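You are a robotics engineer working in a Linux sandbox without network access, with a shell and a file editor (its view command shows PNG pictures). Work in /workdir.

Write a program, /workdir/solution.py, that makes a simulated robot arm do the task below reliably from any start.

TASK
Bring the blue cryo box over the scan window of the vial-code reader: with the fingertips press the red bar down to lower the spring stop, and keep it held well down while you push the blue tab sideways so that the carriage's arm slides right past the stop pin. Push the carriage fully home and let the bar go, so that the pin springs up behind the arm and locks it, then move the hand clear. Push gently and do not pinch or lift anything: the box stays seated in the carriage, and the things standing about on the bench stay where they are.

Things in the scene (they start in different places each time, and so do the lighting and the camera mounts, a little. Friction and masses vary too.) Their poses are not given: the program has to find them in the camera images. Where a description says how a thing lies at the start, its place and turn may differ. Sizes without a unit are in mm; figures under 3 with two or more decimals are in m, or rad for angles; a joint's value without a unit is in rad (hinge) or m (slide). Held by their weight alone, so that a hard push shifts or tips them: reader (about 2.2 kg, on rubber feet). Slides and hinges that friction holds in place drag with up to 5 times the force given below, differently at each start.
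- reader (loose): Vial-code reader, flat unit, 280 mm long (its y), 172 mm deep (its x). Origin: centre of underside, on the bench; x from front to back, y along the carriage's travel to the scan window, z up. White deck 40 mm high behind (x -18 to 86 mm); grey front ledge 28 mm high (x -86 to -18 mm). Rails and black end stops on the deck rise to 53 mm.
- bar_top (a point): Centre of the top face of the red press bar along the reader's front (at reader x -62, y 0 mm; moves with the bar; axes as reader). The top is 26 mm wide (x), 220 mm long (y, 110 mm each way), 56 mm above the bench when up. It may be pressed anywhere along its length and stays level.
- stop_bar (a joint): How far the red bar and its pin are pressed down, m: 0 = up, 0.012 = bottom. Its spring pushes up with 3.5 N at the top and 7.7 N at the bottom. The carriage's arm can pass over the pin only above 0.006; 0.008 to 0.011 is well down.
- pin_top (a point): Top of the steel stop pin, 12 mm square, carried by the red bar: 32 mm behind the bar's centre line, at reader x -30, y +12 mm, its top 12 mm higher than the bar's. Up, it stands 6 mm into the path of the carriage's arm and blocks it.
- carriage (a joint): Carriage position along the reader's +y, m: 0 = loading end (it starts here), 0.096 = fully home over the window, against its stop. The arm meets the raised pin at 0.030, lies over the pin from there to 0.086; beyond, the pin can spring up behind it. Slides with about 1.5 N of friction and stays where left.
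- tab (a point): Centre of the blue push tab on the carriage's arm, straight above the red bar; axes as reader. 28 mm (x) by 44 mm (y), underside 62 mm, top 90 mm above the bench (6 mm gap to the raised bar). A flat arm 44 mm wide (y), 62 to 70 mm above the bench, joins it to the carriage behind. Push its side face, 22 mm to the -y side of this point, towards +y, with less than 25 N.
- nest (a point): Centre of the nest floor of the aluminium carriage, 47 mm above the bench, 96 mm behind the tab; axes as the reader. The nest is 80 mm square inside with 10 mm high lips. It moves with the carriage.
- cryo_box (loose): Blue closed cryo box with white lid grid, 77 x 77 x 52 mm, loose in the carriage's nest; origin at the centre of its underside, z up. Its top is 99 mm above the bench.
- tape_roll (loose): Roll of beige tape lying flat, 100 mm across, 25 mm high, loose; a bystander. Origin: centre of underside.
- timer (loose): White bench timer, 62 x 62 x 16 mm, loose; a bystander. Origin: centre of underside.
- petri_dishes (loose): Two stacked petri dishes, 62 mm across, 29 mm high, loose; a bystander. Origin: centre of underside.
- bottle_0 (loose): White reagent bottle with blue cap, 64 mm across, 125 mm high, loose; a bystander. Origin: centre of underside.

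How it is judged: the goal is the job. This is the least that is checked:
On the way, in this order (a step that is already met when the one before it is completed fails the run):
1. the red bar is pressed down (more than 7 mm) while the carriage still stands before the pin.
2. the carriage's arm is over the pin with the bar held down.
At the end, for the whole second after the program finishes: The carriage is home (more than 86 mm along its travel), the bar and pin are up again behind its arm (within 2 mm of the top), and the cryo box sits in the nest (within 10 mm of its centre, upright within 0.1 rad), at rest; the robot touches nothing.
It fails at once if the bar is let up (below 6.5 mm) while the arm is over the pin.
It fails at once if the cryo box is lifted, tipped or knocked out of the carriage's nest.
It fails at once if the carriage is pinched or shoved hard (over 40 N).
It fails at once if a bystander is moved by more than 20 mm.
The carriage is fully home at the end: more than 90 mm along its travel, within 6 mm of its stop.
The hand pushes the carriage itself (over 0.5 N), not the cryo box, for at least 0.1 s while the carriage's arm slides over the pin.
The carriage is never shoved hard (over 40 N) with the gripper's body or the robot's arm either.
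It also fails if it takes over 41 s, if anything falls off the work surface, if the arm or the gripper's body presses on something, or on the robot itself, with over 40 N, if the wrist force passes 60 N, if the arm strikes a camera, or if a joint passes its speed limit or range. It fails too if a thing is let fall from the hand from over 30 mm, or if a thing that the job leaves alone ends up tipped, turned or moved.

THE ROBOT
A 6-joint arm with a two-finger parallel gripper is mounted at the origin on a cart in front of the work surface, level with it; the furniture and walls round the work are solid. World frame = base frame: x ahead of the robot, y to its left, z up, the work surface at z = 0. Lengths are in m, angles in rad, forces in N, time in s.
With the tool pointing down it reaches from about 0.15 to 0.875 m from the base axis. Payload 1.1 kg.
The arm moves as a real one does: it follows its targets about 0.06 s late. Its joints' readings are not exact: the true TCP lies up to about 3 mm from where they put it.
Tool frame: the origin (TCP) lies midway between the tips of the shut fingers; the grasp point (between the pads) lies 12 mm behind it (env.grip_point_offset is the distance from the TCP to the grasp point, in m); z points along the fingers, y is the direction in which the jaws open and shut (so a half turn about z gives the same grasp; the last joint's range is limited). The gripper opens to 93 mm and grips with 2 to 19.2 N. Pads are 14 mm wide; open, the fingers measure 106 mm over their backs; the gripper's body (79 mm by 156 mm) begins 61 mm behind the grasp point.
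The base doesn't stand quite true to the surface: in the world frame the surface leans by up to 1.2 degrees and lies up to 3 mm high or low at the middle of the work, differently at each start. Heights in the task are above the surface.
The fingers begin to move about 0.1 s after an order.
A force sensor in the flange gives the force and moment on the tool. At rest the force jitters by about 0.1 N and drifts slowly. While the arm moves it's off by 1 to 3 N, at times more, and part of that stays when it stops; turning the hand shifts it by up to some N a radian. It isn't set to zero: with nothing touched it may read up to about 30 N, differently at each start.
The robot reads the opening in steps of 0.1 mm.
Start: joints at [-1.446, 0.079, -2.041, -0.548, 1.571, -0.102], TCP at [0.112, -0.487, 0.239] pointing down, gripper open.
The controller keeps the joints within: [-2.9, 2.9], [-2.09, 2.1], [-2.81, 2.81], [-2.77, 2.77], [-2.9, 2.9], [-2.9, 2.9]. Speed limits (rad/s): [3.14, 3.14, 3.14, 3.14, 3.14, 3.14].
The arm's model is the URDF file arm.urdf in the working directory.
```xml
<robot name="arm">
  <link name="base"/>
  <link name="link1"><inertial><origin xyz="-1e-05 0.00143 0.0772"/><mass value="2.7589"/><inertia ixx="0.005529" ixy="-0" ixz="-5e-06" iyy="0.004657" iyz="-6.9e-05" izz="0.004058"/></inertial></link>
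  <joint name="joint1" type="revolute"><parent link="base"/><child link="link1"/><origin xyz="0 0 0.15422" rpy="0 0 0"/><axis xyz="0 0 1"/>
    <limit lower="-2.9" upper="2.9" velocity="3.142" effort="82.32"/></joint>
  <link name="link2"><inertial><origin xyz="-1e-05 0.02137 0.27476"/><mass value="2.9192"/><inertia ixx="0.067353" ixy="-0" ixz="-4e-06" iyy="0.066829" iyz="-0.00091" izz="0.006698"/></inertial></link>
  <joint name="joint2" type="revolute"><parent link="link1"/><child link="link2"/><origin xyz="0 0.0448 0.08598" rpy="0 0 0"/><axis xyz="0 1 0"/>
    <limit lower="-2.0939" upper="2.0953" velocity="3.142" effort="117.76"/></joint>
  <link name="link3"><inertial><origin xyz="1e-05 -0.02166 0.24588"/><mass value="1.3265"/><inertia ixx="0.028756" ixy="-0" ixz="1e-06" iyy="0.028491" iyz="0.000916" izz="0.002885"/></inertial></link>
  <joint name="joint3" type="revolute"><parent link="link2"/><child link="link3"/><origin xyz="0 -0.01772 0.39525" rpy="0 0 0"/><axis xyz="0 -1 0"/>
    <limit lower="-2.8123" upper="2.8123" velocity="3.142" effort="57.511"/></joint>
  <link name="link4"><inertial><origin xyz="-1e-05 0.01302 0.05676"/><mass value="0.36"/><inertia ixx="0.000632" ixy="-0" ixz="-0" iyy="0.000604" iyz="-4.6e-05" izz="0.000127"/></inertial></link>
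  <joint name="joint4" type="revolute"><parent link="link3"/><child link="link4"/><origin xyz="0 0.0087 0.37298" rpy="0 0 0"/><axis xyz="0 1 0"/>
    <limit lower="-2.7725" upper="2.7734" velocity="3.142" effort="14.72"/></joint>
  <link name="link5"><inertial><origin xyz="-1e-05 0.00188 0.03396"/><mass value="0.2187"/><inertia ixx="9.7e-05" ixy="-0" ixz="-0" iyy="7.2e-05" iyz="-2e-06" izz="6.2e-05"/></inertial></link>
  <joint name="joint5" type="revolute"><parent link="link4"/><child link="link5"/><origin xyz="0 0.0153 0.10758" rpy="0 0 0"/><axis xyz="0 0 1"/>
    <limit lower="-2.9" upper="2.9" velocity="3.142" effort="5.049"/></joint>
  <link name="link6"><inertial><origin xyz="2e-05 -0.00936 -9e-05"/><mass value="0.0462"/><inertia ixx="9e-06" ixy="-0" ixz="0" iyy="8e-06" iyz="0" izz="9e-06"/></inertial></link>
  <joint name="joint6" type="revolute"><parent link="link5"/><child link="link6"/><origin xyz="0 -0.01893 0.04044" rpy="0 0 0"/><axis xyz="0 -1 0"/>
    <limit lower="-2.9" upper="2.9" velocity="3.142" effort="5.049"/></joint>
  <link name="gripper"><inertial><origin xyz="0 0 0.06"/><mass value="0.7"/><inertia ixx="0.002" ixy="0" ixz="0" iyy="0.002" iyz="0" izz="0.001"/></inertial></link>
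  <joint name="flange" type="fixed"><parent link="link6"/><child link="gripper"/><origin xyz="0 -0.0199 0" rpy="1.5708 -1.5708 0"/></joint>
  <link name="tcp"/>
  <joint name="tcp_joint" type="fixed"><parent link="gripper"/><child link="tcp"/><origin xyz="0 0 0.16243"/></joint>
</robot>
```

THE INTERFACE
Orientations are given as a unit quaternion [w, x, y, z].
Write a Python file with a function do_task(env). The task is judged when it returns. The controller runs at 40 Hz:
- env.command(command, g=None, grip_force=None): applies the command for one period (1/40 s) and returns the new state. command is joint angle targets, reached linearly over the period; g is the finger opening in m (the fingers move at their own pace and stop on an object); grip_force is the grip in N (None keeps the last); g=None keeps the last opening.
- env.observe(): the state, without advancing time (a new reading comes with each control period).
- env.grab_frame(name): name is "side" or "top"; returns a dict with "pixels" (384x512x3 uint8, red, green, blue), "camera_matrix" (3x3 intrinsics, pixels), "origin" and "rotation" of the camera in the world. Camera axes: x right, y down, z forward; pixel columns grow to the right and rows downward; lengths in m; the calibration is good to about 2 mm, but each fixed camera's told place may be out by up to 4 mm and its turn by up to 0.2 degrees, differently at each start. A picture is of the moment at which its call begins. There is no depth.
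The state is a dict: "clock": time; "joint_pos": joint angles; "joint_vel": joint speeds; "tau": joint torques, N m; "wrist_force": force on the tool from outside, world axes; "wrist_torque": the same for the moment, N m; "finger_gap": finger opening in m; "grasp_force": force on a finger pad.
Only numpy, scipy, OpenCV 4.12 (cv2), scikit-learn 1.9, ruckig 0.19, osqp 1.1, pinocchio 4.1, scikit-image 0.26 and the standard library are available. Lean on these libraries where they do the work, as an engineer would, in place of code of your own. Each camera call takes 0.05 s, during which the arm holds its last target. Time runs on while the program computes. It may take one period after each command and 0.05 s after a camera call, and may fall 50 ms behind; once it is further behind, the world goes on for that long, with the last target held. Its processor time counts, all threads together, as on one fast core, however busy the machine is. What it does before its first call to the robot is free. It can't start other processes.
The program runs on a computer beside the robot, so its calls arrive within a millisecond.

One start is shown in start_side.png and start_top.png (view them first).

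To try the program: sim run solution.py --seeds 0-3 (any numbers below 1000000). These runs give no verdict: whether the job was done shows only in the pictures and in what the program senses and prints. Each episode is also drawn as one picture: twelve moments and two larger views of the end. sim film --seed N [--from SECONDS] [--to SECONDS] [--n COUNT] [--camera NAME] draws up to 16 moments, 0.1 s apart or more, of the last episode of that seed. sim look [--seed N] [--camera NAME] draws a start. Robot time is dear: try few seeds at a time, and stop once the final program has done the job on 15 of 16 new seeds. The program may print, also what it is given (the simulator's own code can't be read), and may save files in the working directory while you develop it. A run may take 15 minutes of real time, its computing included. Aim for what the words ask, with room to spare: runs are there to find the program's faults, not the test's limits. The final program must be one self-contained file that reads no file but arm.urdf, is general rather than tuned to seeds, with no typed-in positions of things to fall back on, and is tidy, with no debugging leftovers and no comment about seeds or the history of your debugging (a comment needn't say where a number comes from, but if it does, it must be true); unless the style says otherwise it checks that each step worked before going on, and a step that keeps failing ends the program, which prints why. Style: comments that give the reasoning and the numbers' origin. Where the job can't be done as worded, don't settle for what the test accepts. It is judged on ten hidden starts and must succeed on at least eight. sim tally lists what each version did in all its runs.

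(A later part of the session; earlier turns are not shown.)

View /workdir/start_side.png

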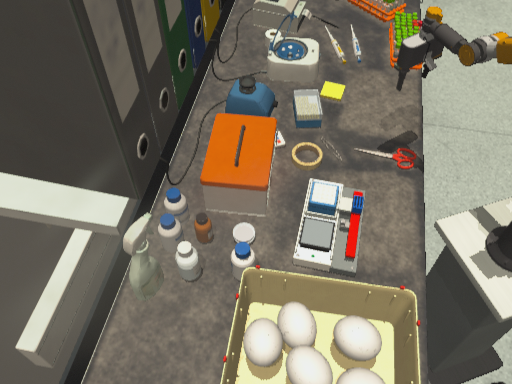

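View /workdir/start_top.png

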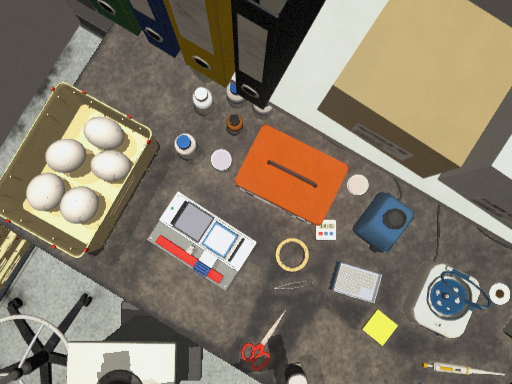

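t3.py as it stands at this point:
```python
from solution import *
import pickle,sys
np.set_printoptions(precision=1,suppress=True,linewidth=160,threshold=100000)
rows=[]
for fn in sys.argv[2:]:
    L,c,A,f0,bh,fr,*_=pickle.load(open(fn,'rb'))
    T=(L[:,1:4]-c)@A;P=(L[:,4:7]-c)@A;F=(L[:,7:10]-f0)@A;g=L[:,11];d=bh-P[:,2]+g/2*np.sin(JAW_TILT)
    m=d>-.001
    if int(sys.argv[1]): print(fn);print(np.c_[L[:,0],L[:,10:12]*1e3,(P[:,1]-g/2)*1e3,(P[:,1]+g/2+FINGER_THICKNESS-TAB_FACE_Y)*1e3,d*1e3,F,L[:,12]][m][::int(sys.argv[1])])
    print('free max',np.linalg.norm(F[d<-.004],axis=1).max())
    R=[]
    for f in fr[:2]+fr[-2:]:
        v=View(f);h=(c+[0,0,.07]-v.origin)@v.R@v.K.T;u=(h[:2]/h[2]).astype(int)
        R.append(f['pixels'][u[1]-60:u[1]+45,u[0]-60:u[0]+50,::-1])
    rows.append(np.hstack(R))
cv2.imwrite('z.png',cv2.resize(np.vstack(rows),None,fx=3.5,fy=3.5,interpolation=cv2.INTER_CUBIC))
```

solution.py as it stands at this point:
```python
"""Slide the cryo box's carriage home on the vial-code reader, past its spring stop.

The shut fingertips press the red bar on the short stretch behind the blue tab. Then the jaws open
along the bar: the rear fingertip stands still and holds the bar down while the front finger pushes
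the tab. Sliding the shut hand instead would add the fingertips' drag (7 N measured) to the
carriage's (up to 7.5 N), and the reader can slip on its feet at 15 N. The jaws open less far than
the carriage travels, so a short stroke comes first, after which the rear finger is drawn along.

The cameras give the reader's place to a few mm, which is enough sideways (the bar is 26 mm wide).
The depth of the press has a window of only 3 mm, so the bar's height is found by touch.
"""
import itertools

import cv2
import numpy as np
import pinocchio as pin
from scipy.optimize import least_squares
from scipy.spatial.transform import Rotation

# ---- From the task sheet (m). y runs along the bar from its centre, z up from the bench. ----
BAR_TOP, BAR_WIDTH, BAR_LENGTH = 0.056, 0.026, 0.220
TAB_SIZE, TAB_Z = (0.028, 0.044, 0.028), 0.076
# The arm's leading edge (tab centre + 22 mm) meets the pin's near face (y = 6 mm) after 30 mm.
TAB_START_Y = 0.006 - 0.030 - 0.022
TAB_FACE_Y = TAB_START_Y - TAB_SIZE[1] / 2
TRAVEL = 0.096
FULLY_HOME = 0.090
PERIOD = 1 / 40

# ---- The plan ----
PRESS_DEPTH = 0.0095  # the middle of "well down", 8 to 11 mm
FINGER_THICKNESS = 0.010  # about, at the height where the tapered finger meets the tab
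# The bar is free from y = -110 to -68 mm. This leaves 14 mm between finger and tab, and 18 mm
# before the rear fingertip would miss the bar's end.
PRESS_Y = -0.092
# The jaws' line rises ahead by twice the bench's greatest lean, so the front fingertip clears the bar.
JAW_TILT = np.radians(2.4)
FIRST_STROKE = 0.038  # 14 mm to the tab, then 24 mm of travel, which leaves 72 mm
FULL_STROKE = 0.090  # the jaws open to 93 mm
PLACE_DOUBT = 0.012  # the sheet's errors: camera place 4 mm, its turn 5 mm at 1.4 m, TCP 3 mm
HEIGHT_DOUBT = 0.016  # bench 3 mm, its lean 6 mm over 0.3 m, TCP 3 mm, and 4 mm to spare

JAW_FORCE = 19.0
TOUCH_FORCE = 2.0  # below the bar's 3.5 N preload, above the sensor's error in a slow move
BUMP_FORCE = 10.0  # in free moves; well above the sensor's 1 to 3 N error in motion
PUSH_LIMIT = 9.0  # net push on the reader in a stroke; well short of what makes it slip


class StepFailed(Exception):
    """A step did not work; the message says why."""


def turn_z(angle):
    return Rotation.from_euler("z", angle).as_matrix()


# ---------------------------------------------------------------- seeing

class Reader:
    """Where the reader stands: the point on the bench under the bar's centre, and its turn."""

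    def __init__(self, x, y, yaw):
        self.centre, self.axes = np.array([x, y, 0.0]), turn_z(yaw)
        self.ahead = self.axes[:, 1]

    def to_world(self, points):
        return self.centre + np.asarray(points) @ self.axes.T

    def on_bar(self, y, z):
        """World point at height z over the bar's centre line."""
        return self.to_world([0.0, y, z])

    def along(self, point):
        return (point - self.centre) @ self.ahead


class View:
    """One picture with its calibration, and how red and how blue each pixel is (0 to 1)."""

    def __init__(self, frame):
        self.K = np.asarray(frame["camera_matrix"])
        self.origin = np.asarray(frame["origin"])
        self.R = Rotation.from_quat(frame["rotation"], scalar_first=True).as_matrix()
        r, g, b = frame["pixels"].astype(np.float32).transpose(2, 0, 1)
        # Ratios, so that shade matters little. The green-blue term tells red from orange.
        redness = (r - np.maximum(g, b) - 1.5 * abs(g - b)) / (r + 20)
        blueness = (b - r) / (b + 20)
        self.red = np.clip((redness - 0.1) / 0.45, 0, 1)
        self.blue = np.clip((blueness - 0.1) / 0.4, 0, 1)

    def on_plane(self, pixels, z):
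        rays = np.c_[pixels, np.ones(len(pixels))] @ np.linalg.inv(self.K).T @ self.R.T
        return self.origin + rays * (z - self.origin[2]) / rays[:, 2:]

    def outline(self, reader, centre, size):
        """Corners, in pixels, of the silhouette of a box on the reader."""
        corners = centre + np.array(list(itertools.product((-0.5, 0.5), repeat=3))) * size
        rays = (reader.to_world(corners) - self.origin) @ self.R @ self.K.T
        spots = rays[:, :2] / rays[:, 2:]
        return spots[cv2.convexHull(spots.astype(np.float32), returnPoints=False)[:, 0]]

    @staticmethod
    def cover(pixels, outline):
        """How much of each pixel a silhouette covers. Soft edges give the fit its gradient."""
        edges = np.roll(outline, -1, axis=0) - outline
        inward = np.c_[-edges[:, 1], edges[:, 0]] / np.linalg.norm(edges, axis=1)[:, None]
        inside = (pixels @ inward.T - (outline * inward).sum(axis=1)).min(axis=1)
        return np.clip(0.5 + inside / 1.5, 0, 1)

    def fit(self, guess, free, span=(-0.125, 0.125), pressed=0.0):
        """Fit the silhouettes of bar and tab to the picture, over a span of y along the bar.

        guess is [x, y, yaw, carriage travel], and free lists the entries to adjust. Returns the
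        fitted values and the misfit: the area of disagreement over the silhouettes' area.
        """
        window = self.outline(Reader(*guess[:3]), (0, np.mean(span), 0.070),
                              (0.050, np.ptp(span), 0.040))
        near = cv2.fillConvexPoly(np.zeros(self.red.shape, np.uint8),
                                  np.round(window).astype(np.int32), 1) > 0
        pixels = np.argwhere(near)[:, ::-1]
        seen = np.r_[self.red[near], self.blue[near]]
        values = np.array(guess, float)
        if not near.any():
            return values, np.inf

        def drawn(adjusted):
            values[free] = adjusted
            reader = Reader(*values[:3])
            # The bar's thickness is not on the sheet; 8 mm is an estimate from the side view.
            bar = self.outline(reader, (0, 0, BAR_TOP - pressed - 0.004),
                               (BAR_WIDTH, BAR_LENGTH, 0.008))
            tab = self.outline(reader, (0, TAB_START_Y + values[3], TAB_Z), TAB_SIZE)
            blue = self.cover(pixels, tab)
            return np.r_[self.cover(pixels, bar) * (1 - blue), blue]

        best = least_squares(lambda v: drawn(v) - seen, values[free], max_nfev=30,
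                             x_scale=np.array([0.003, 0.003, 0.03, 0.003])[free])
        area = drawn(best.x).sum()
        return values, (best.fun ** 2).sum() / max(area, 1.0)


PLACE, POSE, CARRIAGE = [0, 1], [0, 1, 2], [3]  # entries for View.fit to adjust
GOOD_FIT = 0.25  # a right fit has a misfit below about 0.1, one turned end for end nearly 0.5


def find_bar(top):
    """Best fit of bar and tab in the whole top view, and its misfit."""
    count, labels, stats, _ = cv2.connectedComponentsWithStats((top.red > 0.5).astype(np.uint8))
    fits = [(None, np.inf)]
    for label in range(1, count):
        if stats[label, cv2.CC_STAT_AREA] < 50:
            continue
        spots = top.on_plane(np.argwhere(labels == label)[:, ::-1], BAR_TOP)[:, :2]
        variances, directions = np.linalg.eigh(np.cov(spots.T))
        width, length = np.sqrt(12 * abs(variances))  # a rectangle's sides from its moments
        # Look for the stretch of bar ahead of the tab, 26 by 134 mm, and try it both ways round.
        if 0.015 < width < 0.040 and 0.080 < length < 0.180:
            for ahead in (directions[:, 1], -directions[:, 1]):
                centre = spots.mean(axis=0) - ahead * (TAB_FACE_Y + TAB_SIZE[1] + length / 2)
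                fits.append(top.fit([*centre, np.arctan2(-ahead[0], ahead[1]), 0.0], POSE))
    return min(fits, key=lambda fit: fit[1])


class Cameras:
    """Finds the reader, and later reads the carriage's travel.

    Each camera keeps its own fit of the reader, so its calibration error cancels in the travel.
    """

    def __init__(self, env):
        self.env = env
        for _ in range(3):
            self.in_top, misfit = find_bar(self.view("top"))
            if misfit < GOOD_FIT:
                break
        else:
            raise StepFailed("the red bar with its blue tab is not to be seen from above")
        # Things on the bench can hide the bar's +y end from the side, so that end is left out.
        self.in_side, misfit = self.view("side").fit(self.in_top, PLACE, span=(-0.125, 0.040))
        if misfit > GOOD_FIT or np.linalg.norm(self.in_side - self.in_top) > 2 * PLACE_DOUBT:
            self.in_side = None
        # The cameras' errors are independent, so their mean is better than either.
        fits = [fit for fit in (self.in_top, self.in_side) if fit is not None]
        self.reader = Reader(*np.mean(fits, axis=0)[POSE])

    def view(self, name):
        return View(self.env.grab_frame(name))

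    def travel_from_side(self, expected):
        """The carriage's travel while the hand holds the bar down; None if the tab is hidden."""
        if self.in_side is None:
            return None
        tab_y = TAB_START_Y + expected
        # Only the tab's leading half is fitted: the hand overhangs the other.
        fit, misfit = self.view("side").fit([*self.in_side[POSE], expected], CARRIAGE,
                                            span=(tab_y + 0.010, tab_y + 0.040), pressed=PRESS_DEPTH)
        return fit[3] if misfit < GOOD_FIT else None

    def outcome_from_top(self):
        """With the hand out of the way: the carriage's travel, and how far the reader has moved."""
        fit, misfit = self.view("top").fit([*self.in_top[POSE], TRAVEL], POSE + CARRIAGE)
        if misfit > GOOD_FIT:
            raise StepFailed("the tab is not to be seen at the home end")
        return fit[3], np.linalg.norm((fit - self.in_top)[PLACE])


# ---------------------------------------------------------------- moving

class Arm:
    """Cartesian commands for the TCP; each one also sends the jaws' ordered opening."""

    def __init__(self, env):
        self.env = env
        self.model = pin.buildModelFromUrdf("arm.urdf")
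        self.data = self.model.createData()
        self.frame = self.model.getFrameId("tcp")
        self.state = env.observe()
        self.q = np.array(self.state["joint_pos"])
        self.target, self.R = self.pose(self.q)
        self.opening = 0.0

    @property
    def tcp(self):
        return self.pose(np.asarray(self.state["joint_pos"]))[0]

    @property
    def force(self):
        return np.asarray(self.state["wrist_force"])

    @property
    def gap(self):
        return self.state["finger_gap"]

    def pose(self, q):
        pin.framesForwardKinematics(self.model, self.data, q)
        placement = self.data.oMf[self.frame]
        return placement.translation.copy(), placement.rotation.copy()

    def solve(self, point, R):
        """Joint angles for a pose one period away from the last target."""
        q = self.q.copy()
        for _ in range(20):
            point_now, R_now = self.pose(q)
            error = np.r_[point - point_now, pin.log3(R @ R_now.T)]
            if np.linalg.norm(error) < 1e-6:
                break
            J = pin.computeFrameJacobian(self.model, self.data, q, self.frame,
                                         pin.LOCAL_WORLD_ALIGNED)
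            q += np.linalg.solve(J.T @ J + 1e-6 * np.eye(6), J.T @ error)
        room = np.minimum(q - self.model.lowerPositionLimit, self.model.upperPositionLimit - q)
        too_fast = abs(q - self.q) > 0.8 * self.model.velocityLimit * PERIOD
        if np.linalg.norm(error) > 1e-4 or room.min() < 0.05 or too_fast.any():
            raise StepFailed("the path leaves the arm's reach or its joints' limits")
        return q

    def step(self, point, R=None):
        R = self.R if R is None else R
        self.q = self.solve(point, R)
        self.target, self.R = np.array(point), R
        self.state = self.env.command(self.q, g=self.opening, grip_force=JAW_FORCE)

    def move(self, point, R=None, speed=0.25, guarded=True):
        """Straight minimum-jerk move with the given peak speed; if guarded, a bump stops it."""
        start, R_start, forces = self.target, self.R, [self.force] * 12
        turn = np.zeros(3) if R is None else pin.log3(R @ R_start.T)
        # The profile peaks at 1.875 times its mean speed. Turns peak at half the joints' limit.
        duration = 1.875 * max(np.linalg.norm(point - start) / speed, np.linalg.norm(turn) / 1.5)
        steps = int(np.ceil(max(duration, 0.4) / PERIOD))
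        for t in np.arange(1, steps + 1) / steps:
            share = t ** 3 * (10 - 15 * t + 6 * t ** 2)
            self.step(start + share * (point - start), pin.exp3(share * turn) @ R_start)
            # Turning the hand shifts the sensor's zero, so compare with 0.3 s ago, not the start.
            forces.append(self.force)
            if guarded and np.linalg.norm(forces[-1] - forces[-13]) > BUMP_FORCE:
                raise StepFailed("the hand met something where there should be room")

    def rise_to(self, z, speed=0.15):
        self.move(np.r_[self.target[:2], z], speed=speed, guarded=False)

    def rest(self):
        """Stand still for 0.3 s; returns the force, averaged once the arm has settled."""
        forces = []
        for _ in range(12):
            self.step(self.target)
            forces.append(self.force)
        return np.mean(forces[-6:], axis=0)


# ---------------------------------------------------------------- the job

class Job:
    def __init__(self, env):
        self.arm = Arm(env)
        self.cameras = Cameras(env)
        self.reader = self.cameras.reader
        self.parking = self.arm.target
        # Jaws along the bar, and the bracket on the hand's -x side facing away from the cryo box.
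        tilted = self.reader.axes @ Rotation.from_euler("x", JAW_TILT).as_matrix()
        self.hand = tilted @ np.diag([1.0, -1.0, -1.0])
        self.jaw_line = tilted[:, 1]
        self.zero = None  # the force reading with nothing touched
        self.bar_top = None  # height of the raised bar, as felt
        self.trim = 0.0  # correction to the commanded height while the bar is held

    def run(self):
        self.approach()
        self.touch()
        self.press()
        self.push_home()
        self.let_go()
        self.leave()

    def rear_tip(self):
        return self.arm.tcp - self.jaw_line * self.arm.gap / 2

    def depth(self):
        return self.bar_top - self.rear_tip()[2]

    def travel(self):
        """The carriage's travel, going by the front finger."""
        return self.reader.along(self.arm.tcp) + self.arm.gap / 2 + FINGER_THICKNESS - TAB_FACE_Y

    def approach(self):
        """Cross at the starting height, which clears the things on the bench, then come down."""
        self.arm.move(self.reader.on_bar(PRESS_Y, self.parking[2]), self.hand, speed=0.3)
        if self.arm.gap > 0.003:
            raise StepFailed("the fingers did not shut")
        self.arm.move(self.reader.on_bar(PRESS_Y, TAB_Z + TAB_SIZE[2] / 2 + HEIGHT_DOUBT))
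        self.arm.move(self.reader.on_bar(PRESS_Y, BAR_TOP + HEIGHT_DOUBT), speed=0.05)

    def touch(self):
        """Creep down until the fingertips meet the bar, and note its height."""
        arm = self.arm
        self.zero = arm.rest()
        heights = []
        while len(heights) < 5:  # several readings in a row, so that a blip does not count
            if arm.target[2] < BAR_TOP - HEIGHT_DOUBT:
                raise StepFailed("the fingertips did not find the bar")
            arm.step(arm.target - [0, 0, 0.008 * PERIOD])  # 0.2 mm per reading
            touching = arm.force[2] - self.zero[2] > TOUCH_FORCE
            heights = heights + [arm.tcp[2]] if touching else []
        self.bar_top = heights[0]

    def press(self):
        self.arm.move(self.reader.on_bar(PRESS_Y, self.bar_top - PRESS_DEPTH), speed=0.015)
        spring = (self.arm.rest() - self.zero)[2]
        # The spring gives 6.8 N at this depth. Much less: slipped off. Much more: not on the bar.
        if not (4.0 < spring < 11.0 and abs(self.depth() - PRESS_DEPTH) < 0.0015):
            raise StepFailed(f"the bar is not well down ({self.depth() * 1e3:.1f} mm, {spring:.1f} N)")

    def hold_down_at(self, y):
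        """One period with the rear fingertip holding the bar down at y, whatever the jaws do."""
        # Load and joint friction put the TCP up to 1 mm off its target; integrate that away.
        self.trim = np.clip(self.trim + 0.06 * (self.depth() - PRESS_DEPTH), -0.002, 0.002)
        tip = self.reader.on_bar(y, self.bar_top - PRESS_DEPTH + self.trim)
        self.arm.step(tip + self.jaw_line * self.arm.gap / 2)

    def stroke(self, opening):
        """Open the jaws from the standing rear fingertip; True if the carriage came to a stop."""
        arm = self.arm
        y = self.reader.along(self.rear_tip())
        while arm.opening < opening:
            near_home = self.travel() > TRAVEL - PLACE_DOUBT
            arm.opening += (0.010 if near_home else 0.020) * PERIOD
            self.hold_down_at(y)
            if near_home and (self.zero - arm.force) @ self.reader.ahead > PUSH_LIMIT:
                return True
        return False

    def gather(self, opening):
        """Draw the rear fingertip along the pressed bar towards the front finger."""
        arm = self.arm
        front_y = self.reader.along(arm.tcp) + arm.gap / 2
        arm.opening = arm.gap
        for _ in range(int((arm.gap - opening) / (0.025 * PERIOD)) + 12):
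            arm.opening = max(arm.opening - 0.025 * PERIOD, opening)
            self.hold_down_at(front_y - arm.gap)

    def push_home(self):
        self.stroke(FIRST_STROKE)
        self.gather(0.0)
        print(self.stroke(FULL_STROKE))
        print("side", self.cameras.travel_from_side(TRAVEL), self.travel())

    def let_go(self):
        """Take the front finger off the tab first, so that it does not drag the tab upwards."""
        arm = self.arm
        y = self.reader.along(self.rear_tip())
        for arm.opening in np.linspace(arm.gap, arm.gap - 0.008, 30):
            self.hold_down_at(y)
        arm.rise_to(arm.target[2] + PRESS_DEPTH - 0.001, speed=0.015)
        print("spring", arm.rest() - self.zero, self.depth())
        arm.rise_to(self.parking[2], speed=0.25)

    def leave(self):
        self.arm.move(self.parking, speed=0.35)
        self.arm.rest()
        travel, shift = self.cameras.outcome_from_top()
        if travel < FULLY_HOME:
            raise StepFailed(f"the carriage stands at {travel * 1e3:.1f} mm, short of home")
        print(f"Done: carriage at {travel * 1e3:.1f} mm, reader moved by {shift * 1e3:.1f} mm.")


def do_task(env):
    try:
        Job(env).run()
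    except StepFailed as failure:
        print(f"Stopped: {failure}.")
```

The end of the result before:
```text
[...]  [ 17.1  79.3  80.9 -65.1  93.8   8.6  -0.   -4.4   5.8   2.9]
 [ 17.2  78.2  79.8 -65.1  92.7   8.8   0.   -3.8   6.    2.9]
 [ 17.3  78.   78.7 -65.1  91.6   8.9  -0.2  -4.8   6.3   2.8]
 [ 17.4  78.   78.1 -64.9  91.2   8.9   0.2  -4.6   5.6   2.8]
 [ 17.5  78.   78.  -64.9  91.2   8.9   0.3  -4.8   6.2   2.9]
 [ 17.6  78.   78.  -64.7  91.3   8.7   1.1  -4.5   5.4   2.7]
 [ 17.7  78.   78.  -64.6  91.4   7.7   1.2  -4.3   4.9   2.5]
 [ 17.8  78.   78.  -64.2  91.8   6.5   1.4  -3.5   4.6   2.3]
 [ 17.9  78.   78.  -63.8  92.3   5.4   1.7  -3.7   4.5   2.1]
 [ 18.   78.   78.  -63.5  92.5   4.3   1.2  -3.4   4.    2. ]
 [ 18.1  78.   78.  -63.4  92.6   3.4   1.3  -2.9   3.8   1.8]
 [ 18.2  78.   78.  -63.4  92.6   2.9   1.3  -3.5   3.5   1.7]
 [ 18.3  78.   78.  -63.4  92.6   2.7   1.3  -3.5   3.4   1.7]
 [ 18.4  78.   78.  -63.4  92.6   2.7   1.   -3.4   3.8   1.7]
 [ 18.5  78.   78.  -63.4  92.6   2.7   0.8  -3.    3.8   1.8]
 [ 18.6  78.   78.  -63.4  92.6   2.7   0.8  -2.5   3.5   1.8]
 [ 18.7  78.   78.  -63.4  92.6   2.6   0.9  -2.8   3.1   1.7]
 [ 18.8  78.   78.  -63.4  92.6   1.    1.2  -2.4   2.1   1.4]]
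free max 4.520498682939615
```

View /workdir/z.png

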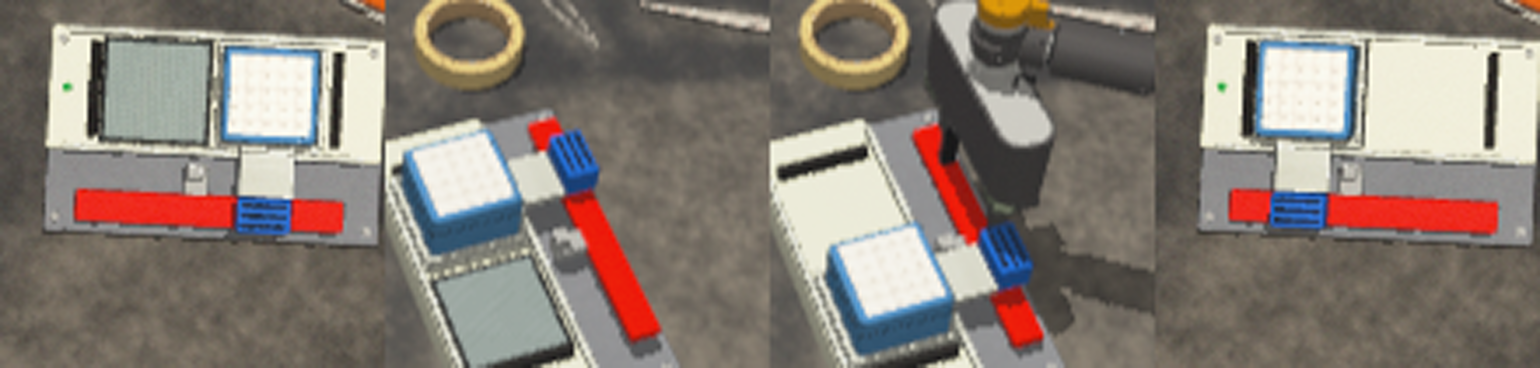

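```bash
cd /workdir; python - <<'E'
s=open('solution.py').read()
def rep(a,b):
    global s
    assert s.count(a)==1,a
    s=s.replace(a,b)
rep('FIRST_STROKE = 0.038  # 14 mm to the tab, then 24 mm of travel, which leaves 72 mm','FIRST_STROKE = 0.038  # 14 mm to the tab, then 24 mm of travel: short of the pin, 72 mm from home')
rep("PUSH_LIMIT = 9.0  # net push on the reader in a stroke; well short of what makes it slip","""STOP_FORCE = 3.0  # rise in the fingers' load that marks the end stop; it wavers by about 0.5 N
JAM_FORCE = 20.0  # the fingers' load: the bar's 6.8 N, the carriage's 7.5 N at most, and a margin""")
rep("FULLY_HOME = 0.090\n","FULLY_HOME = 0.090\nNEST_X, BOX_SIZE, BOX_Z = 0.096, (0.077, 0.077, 0.052), 0.073\n")
rep("y runs along the bar from its centre, z up from the bench.","x, y: from the bar's centre, y along it; z: from the bench.")
a=s.index('    def outcome_from_top');b=s.index('# ---------------------------------------------------------------- moving')
s=s[:a]+'''    def outcome_from_top(self):
        """With the hand away: the carriage's travel, the reader's shift and the box's offset."""
        top = self.view("top")
        fit, misfit = top.fit([*self.in_top[POSE], TRAVEL], POSE + CARRIAGE)
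        if misfit > GOOD_FIT:
            raise StepFailed("the tab is not to be seen at the home end")
        reader, nest = Reader(*fit[POSE]), (NEST_X, TAB_START_Y + fit[3], BOX_Z)
        rim = np.argwhere(top.mask(reader, nest, np.add(BOX_SIZE, 0.030)) & (top.blue > 0.5))
        if len(rim) < 20:
            raise StepFailed("the cryo box is not to be seen in the nest")
        middle = cv2.minAreaRect(rim[:, ::-1].astype(np.float32))[0]
        box_offset = np.linalg.norm(top.on_plane([middle], BOX_Z) - reader.to_world(nest))
        return fit[3], np.linalg.norm((fit - self.in_top)[PLACE]), box_offset


'''+s[b:]
rep('''        window = self.outline(Reader(*guess[:3]), (0, np.mean(span), 0.070),
                              (0.050, np.ptp(span), 0.040))
        near = cv2.fillConvexPoly(np.zeros(self.red.shape, np.uint8),
                                  np.round(window).astype(np.int32), 1) > 0
''','''        # Only the pixels in a sleeve round bar and tab count, which keeps the blue box out.
        near = self.mask(Reader(*guess[:3]), (0, np.mean(span), 0.070), (0.050, np.ptp(span), 0.040))
''')
rep('''    @staticmethod
''','''    def mask(self, reader, centre, size):
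        """The pixels inside the silhouette of a box on the reader."""
        corners = np.round(self.outline(reader, centre, size)).astype(np.int32)
        return cv2.fillConvexPoly(np.zeros(self.red.shape, np.uint8), corners, 1) > 0

    @staticmethod
''')
rep('''    def pose(self, q):''','''    @property
    def finger_load(self):
        """The two fingers' loads together; the robot's reading is their mean."""
        return 2 * self.state["grasp_force"]

    def pose(self, q):''')
rep("        self.trim = 0.0  # correction to the commanded height while the bar is held\n","        self.trim_x = self.trim_z = 0.0  # corrections to the target while the bar is held\n")
rep('''        self.approach()
        self.touch()
        self.press()
        self.push_home()
''','''        try:
            self.approach()
            self.touch()
            self.press()
        except StepFailed:
            self.arm.rise_to(self.parking[2])
            raise
        # If the push fails the hand stays: letting go could drive the pin into the carriage's arm.
        self.push_home()
''')
a=s.index('    def hold_down_at');b=s.index('def do_task')
s=s[:a]+'''    def hold_down_at(self, y, depth=PRESS_DEPTH):
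        """One period with the rear fingertip holding the bar down at y, whatever the jaws do."""
        # Load and joint friction put the TCP a mm or two off its target; integrate that away.
        # The gain is kept low because the arm answers some three periods late.
        self.trim_z = np.clip(self.trim_z + 0.15 * (self.depth() - depth), -0.003, 0.003)
        # Give way across the bar, so that a slightly wrong heading does not wrench the reader.
        sideways = (self.arm.force - self.zero) @ self.reader.axes[:, 0]
        self.trim_x = np.clip(self.trim_x + 1.5e-5 * sideways, -0.002, 0.002)
        tip = self.reader.to_world([self.trim_x, y, self.bar_top - depth + self.trim_z])
        self.arm.step(tip + self.jaw_line * self.arm.gap / 2)

    def stroke(self, opening):
        """Open the jaws from the standing rear fingertip; True if the end stop was felt."""
        arm = self.arm
        y, loads = self.reader.along(self.rear_tip()), []
        while arm.opening < opening:
            near_home = self.travel() > TRAVEL - PLACE_DOUBT
            arm.opening += (0.008 if near_home else 0.016) * PERIOD
            self.hold_down_at(y)
            loads.append(arm.finger_load)
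            if loads[-1] > JAM_FORCE:
                return near_home
            # The drag is that of the last half second, which leaves out the run-up to the tab.
            if near_home and loads[-1] > np.median(loads[-20:]) + STOP_FORCE:
                return True
        for _ in range(6):  # the fingers trail their orders
            self.hold_down_at(y)
        return False

    def gather(self, opening):
        """Draw the rear fingertip along the pressed bar towards the front finger."""
        arm = self.arm
        front_y = self.reader.along(arm.tcp) + arm.gap / 2
        openings = np.arange(arm.gap, opening, -0.016 * PERIOD)
        for order in [*openings, *[opening] * 8]:
            arm.opening = order
            self.hold_down_at(front_y - arm.gap)

    def ease_off(self):
        """Take the front finger 8 mm back from the tab, with the bar still held."""
        y = self.reader.along(self.rear_tip())
        for order in np.linspace(self.arm.gap, max(self.arm.gap - 0.008, 0.0), 30):
            self.arm.opening = order
            self.hold_down_at(y)

    def push_home(self):
        self.stroke(FIRST_STROKE)
        self.gather(0.0)
        for _ in range(2):
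            felt = self.stroke(FULL_STROKE)
            self.ease_off()
            # The bar may only be let go past the pin. The camera decides; failing that, the feel.
            seen = self.cameras.travel_from_side()
            if felt if seen is None else seen > (FULLY_HOME if felt else TRAVEL - 0.002):
                return
            self.gather(max(self.arm.gap - 0.020, 0.0))
        raise StepFailed("the carriage would not go home; the bar is still held down")

    def let_go(self):
        """Let the bar up gently. If it follows the fingertip to the top, the pin is clear."""
        y = self.reader.along(self.rear_tip())
        for depth in [*np.linspace(PRESS_DEPTH, 0.0015, 30), *[0.0015] * 16]:
            self.hold_down_at(y, depth)
        followed = self.arm.finger_load > TOUCH_FORCE
        self.arm.rise_to(self.parking[2], speed=0.25)
        if not followed:
            raise StepFailed("the bar did not spring back up")

    def leave(self):
        self.arm.move(self.parking, speed=0.35)
        self.arm.rest()
        travel, shift, box_offset = self.cameras.outcome_from_top()
        if travel < FULLY_HOME:
            raise StepFailed(f"the carriage stands at {travel * 1e3:.1f} mm, short of home")
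        if box_offset > 0.010:
            raise StepFailed(f"the cryo box is {box_offset * 1e3:.0f} mm off the nest's centre")
        print(f"Done: carriage at {travel * 1e3:.1f} mm, box {box_offset * 1e3:.1f} mm off centre, "
              f"reader moved by {shift * 1e3:.1f} mm.")


'''+s[b:]
rep("def travel_from_side(self, expected):","def travel_from_side(self):")
rep("The carriage's travel while the hand holds the bar down;","The carriage's travel, near home with the bar held down;")
rep("TAB_START_Y + expected","TAB_START_Y + TRAVEL");rep("[POSE], expected]","[POSE], TRAVEL]")
rep("Only the tab's leading half is fitted: the hand overhangs the other.","Only the tab's leading end is fitted: the hand may hide the other.")
# the sliding load is learnt in the first stroke, so meeting the tab again is never taken for the stop
rep('''            # The drag is that of the last half second, which leaves out the run-up to the tab.
            if near_home and loads[-1] > np.median(loads[-20:]) + STOP_FORCE:
                return True
''','''            if near_home and loads[-1] > self.sliding_load + STOP_FORCE:
                return True
        self.sliding_load = np.median(loads[-20:])
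''')
rep("        self.trim_x = self.trim_z","        self.sliding_load = JAM_FORCE  # the fingers' load as the carriage slides, once it is known\n        self.trim_x = self.trim_z")
open('solution.py','w').write(s)
E
cat > t4.py <<'E'
from solution import *
import pickle,sys
for fn in sys.argv[1:]:
    L,c,A,f0,bh,fr,it,isd=pickle.load(open(fn,'rb'))
    P=(L[:,4:7]-c)@A;F=(L[:,7:10]-f0)@A;g=L[:,11];d=(bh-P[:,2]+g/2*np.sin(JAW_TILT))*1e3
    tr=(P[:,1]+g/2+FINGER_THICKNESS-TAB_FACE_Y)*1e3;ld=2*L[:,12]
    i0=np.argmax(d>9);i1=i0+np.argmax(np.where(d[i0:]>5,tr[i0:],0));m=slice(i0,i1+25)
    ic=i0+np.argmax(ld[i0:]>ld[i0]+1.3);mid=(tr>40)&(tr<85)&(d>5)
    C=Cameras.__new__(Cameras);C.in_side=isd;C.view=lambda n:View(fr[-2])
    print(fn,f"depth {d[m].min():.1f}-{d[m].max():.1f} contact {tr[ic]:.1f} end {tr[i1]:.1f} load base {ld[i0]:.1f} slide {ld[mid].min():.1f}-{ld[mid].max():.1f} peak {ld[m].max():.1f} |Fx| {abs(F[m,0]).max():.1f} Fh {np.hypot(*F[m,:2].T).max():.1f} Fzmin {F[m,2].min():.1f} side {C.travel_from_side()}")
E
rm data/r*.pkl; cat solution.py wrap.txt > dev.py; sim run dev.py --seeds 0-3;python t4.py data/r*.pkl; python t3.py 5 data/r44115.pkl; python t3.py 0 data/r*.pkl
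```

View /workdir/z.png

```text
seed 0: ran (26.25 s)
  peaks (forces smoothed over 0.04 s; joint_speed as a share of its limit): {'wrist_N': 9.83, 'joint_speed': 0.28}
  printed:
    Done: carriage at 96.3 mm, box 1.9 mm off centre, reader moved by 0.3 mm.
    log 44115 0.062098060751297424
seed 1: ran (25.77 s)
  peaks (forces smoothed over 0.04 s; joint_speed as a share of its limit): {'wrist_N': 9.15, 'joint_speed': 0.24}
  printed:
    Done: carriage at 96.1 mm, box 0.8 mm off centre, reader moved by 0.0 mm.
    log 42773 0.061116019995089255
seed 2: ran (26.1 s)
  peaks (forces smoothed over 0.04 s; joint_speed as a share of its limit): {'wrist_N': 9.57, 'joint_speed': 0.26}
  printed:
    Done: carriage at 96.0 mm, box 1.7 mm off centre, reader moved by 0.3 mm.
    log 45385 0.05795641118197781
seed 3: ran (28.02 s)
  peaks (forces smoothed over 0.04 s; joint_speed as a share of its limit): {'wrist_N': 9.06, 'joint_speed': 0.25}
  printed:
    Done: carriage at 96.0 mm, box 0.9 mm off centre, reader moved by 0.1 mm.
    log 48062 0.05290955072994738
seed 0 drawn, picture: /workdir/pics/film_17_0.png
seed 1 drawn, picture: /workdir/pics/film_17_1.png
seed 2 drawn, picture: /workdir/pics/film_17_2.png
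seed 3 drawn, picture: /workdir/pics/film_17_3.png
4 run
data/r42773.pkl depth 7.7-10.4 contact 3.2 end 99.3 load base 6.0 slide 12.4-12.8 peak 18.7 |Fx| 6.5 Fh 10.3 Fzmin -2.5 side 0.09492478294005256
data/r44115.pkl depth 8.5-10.1 contact 2.7 end 98.9 load base 6.0 slide 10.1-10.9 peak 21.9 |Fx| 4.4 Fh 10.7 Fzmin 0.7 side 0.093798775863482
data/r45385.pkl depth 8.6-10.1 contact -2.5 end 93.7 load base 6.0 slide 8.2-9.0 peak 16.7 |Fx| 4.2 Fh 8.5 Fzmin 1.1 side 0.09241392076146625
data/r48062.pkl depth 8.2-10.0 contact 5.1 end 101.2 load base 6.0 slide 13.1-13.3 peak 16.8 |Fx| 7.6 Fh 8.2 Fzmin -2.4 side 0.09325745198386005
data/r44115.pkl
[[  6.3   0.    0.4 -92.2 -13.7  -0.9   0.3   0.4  -0.2   0. ]
 [  6.4   0.    0.4 -92.2 -13.7   0.   -0.7   0.3   2.2   1.2]
 [  6.5   0.    0.4 -92.2 -13.7   0.8  -1.5   0.1   3.1   1.6]
 [  6.7   0.    0.4 -92.2 -13.7   1.2  -1.4   0.3   3.2   1.7]
 [  6.8   0.    0.4 -92.1 -13.7   1.6  -1.9   0.2   3.5   1.7]
 [  6.9   0.    0.4 -92.1 -13.7   2.8  -2.1   0.2   4.6   2. ]
 [  7.    0.    0.4 -92.1 -13.7   4.5  -1.9   0.3   4.2   2.3]
 [  7.2   0.    0.4 -92.1 -13.7   6.3  -2.5   0.6   5.4   2.6]
 [  7.3   0.    0.4 -92.1 -13.7   7.9  -2.2   1.2   5.3   2.8]
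 [  7.4   0.    0.4 -92.1 -13.7   9.   -2.2   0.8   6.1   3. ]
 [  7.5   0.    0.4 -92.1 -13.7   9.3  -2.1   1.    5.9   3. ]
 [  7.7   0.    0.4 -92.1 -13.7   9.4  -2.    1.    6.    3. ]
 [  7.8   0.    0.4 -92.1 -13.7   9.4  -2.2   1.1   5.9   3. ]
 [  7.9   0.8   0.4 -92.1 -13.7   9.4  -2.3   1.1   5.8   3. ]
 [  8.    2.8   0.8 -92.2 -13.3   9.4  -1.7   1.9   5.8   2.9]
 [  8.2   4.8   2.6 -92.2 -11.6   9.3  -1.8   3.2   5.8   2.8]
 [  8.3   6.8   4.6 -92.2  -9.6   9.4  -1.5   2.8   6.1   3.1]
 [  8.4   8.8   6.6 -92.2  -7.6   9.4  -1.2   2.2   6.4   3.1]
 [  8.5  10.8   8.6 -92.2  -5.6   9.4  -0.8   2.5   6.1   3.1]
 [  8.7  12.8  10.6 -92.2  -3.6   9.5   0.2   2.2   5.9   3.1]
 [  8.8  14.8  12.6 -92.2  -1.6   9.5   1.2   3.    5.8   3.1]
 [  8.9  16.8  14.6 -92.2   0.4   9.5   0.1   2.5   5.8   3.1]
 [  9.   18.8  16.5 -92.2   2.4   9.5   0.1   2.2   6.1   3.1]
 [  9.2  20.8  18.6 -92.5   4.1   9.5   0.3   0.8   5.4   5.3]
 [  9.3  22.8  20.5 -92.5   6.    9.6   0.5   1.    5.2   5.3]
 [  9.4  24.8  22.5 -92.6   7.9   9.6   0.8   1.2   4.9   5.3]
 [  9.5  26.8  24.5 -92.6   9.9   9.7   1.3   1.3   4.1   5.3]
 [  9.7  28.8  26.5 -92.7  11.8   9.7   1.7   0.9   4.2   5.3]
 [  9.8  30.8  28.5 -92.7  13.8   9.8   1.8   0.8   3.8   5.3]
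 [  9.9  32.8  30.5 -92.7  15.8   9.8   1.7   1.2   3.3   5.3]
 [ 10.   34.8  32.5 -92.8  17.7   9.9   1.7   1.    2.4   5.3]
 [ 10.2  36.8  34.5 -92.9  19.5   9.7   2.    1.1   1.7   5.1]
 [ 10.3  38.4  36.5 -92.9  21.5   9.4   1.5   0.5   1.6   5. ]
 [ 10.4  38.4  38.1 -92.9  23.2   9.3   0.2  -0.4   1.5   5. ]
 [ 10.5  36.5  38.2 -92.9  23.3   9.3  -0.6  -0.5   3.5   4. ]
 [ 10.7  34.5  36.7 -92.6  22.    9.1  -2.2  -3.7   5.8   2.8]
 [ 10.8  32.5  34.7 -92.1  20.6   8.9  -2.2  -5.4   5.7   2.8]
 [ 10.9  30.5  32.6 -90.6  20.    8.5  -0.9  -5.    5.6   2.7]
 [ 11.   28.5  30.7 -89.   19.8   8.8  -0.7  -5.7   5.7   3. ]
 [ 11.2  26.5  28.7 -87.1  19.7   9.2  -0.5  -6.2   5.2   3. ]
 [ 11.3  24.5  26.7 -85.1  19.6   9.3  -0.7  -6.8   5.4   3.1]
 [ 11.4  22.5  24.7 -83.1  19.6   9.4  -0.3  -6.7   5.7   3.1]
 [ 11.5  20.5  22.7 -81.1  19.6   9.4  -0.1  -6.4   5.4   3.1]
 [ 11.7  18.5  20.7 -79.1  19.6   9.5  -0.1  -5.8   6.1   3.1]
 [ 11.8  16.5  18.7 -77.1  19.6   9.5   0.4  -6.1   5.9   3.1]
 [ 11.9  14.5  16.7 -75.1  19.6   9.5   0.7  -6.1   5.5   3.1]
 [ 12.   12.5  14.7 -73.1  19.7   9.5   0.5  -6.3   5.3   3.1]
 [ 12.2  10.5  12.7 -71.1  19.6   9.5   0.6  -5.9   5.7   3.1]
 [ 12.3   8.5  10.7 -69.1  19.6   9.5  -0.1  -6.3   5.6   3.1]
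 [ 12.4   6.5   8.7 -67.   19.6   9.5  -0.4  -6.1   6.    3.1]
 [ 12.5   4.5   6.7 -65.   19.6   9.5   0.1  -5.7   5.8   3.1]
 [ 12.7   2.5   4.7 -63.   19.6   9.5   0.3  -6.2   6.1   3.1]
 [ 12.8   0.5   2.6 -61.   19.6   9.5   0.   -6.1   5.8   3.1]
 [ 12.9   0.    0.7 -59.1  19.7   9.5   0.2  -5.6   6.2   3.1]
 [ 13.    0.4   0.4 -58.1  20.3   9.5   0.7  -5.9   6.1   3.2]
 [ 13.2   2.4   0.6 -58.4  20.3   9.6  -1.4  -0.1   6.3   3.1]
 [ 13.3   4.4   2.2 -58.4  21.8   9.5  -1.    1.3   5.6   3.1]
 [ 13.4   6.4   4.1 -58.5  23.6   9.5   0.4  -0.6   5.7   5.2]
 [ 13.5   8.4   6.1 -58.7  25.5   9.5   2.7   0.6   2.9   5.2]
 [ 13.7  10.4   8.1 -58.6  27.5   9.7   1.3   0.2   6.5   5.4]
 [ 13.8  12.4  10.1 -58.6  29.5   9.7   2.1   0.5   5.5   5.4]
 [ 13.9  14.4  12.1 -58.6  31.5   9.8   2.    0.7   4.7   5.4]
 [ 14.   16.4  14.1 -58.6  33.5   9.8   2.    0.8   5.1   5.4]
 [ 14.2  18.4  16.1 -58.6  35.5   9.8   2.6   1.4   4.1   5.4]
 [ 14.3  20.4  18.1 -58.7  37.5   9.9   3.7   1.3   3.5   5.4]
 [ 14.4  22.4  20.1 -58.7  39.4   9.9   4.4   1.3   3.    5.4]
 [ 14.5  24.4  22.  -58.8  41.3  10.    3.9   1.2   3.4   5.4]
 [ 14.7  26.4  24.1 -58.8  43.2  10.1   3.8   0.9   2.6   5.4]
 [ 14.8  28.4  26.1 -58.9  45.2  10.1   3.5   1.    2.7   5.4]
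 [ 14.9  30.4  28.1 -59.1  47.    9.7   3.6   0.2   1.5   5.2]
 [ 15.   32.4  30.1 -59.1  49.    9.3   2.9   0.4   1.4   5.1]
 [ 15.2  34.4  32.1 -59.1  51.    9.2   1.6  -0.2   1.5   5.1]
 [ 15.3  36.4  34.1 -59.1  53.1   9.1   2.   -0.    1.2   5.1]
 [ 15.4  38.4  36.1 -59.1  55.1   9.    0.5  -0.5   1.6   5.2]
 [ 15.5  40.4  38.2 -59.   57.1   9.2  -3.2  -1.9   6.3   5.3]
 [ 15.7  42.4  40.2 -59.1  59.1   9.3  -1.8  -1.4   6.2   5.3]
 [ 15.8  44.4  42.1 -59.   61.1   9.4  -2.1  -0.9   6.    5.3]
 [ 15.9  46.4  44.1 -59.   63.1   9.4  -1.6  -1.    5.6   5.3]
 [ 16.   48.4  46.1 -59.   65.1   9.5  -0.7  -0.9   5.2   5.4]
 [ 16.1  50.4  48.1 -59.   67.1   9.5  -0.6  -0.8   4.1   5.4]
 [ 16.3  52.4  50.1 -59.   69.1   9.6  -0.8  -1.1   5.4   5.4]
 [ 16.4  54.4  52.2 -59.   71.1   9.6  -0.4  -1.5   3.9   5.4]
 [ 16.5  56.4  54.2 -59.   73.1   9.7   0.2  -0.9   3.8   5.4]
 [ 16.6  58.4  56.1 -59.   75.1   9.7   0.9  -0.8   2.6   5.4]
 [ 16.8  60.4  58.1 -59.   77.1   9.7   1.5  -0.9   1.4   5.2]
 [ 16.9  62.4  60.1 -59.   79.1   9.7   2.   -0.8   1.5   5.2]
 [ 17.   64.4  62.1 -59.   81.1   9.6   1.6  -1.6   1.4   5.2]
 [ 17.1  66.4  64.1 -59.   83.1   9.6   0.7  -1.8   1.8   5.1]
 [ 17.3  68.   66.1 -59.   85.2   9.5   0.7  -1.7   1.4   5.1]
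 [ 17.4  69.   67.7 -58.9  86.8   9.4   0.1  -3.5   1.5   5.1]
 [ 17.5  70.   68.8 -58.9  87.9   9.4  -0.7  -4.2   1.6   5.3]
 [ 17.6  71.   69.9 -58.9  88.9   9.4  -1.1  -4.6   1.6   5.3]
 [ 17.8  72.   70.8 -58.9  89.9   9.5  -1.4  -4.5   1.9   5.3]
 [ 17.9  73.   71.9 -58.9  91.    9.5  -1.   -4.4   1.2   5.3]
 [ 18.   74.   72.8 -58.9  92.    9.5  -0.3  -4.6   1.6   5.1]
 [ 18.1  75.   73.9 -58.9  93.    9.4  -0.1  -4.6   1.1   5.1]
 [ 18.3  76.   74.8 -58.8  94.    9.5  -0.5  -5.3   1.2   5.1]
 [ 18.4  77.   75.9 -58.9  95.    9.4  -0.1  -5.4   1.4   5.3]
 [ 18.5  78.   76.9 -58.8  96.    9.5  -0.2  -5.5   2.    5.3]
 [ 18.6  79.   77.9 -58.9  97.    9.5  -0.4  -5.3   1.3   5.3]
 [ 18.8  80.   78.9 -58.8  98.    9.5  -0.4  -5.4   1.2   5.3]
 [ 18.9  79.6  79.8 -59.   98.8   9.5  -0.4  -8.2   1.6   9.5]
 [ 19.   78.2  79.7 -59.2  98.6   9.5  -1.1  -8.1   3.2   4.6]
 [ 19.1  76.8  78.4 -58.3  98.1   9.3  -0.5  -5.9   5.4   2.9]
 [ 19.3  75.5  77.1 -57.8  97.3   9.2  -1.8  -5.8   5.4   2.9]
 [ 19.4  74.1  75.7 -57.4  96.2   9.   -2.6  -5.9   5.    2.9]
 [ 19.5  72.7  74.3 -57.4  94.9   9.   -2.1  -5.2   5.6   3.1]
 [ 19.7  71.6  72.3 -57.3  93.    9.3  -1.9  -6.1   5.7   3.1]
 [ 19.8  71.6  71.8 -56.8  93.    9.2   0.5  -5.3   5.4   2.9]
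 [ 19.9  71.6  71.7 -56.7  93.    7.2   1.1  -4.9   5.    2.5]
 [ 20.1  71.6  71.7 -56.6  93.1   5.2   1.7  -3.3   4.    2.2]
 [ 20.2  71.6  71.7 -56.4  93.3   3.6   2.8  -2.7   3.6   1.9]
 [ 20.3  71.6  71.7 -56.3  93.4   2.3   3.2  -1.8   2.8   1.7]
 [ 20.4  71.6  71.7 -56.3  93.4   1.1   3.2  -1.    2.4   1.5]
 [ 20.6  71.6  71.7 -56.3  93.3   0.8   3.1   0.3   2.4   1.6]
 [ 20.7  71.6  71.5 -56.3  93.2   1.    2.    1.4   2.6   1.7]
 [ 20.8  71.6  71.5 -56.3  93.2   1.7   1.4   1.9   3.5   1.8]
 [ 20.9  71.6  71.5 -56.4  93.2   1.9   0.8   3.1   3.6   1.8]
 [ 21.1  71.6  71.5 -57.2  92.3  -0.7   1.6   1.2   0.    0. ]]
free max 4.4915165185349
free max 4.520498682939615
free max 4.4915165185349
free max 2.7031611850502664
free max 2.815578736710843
```

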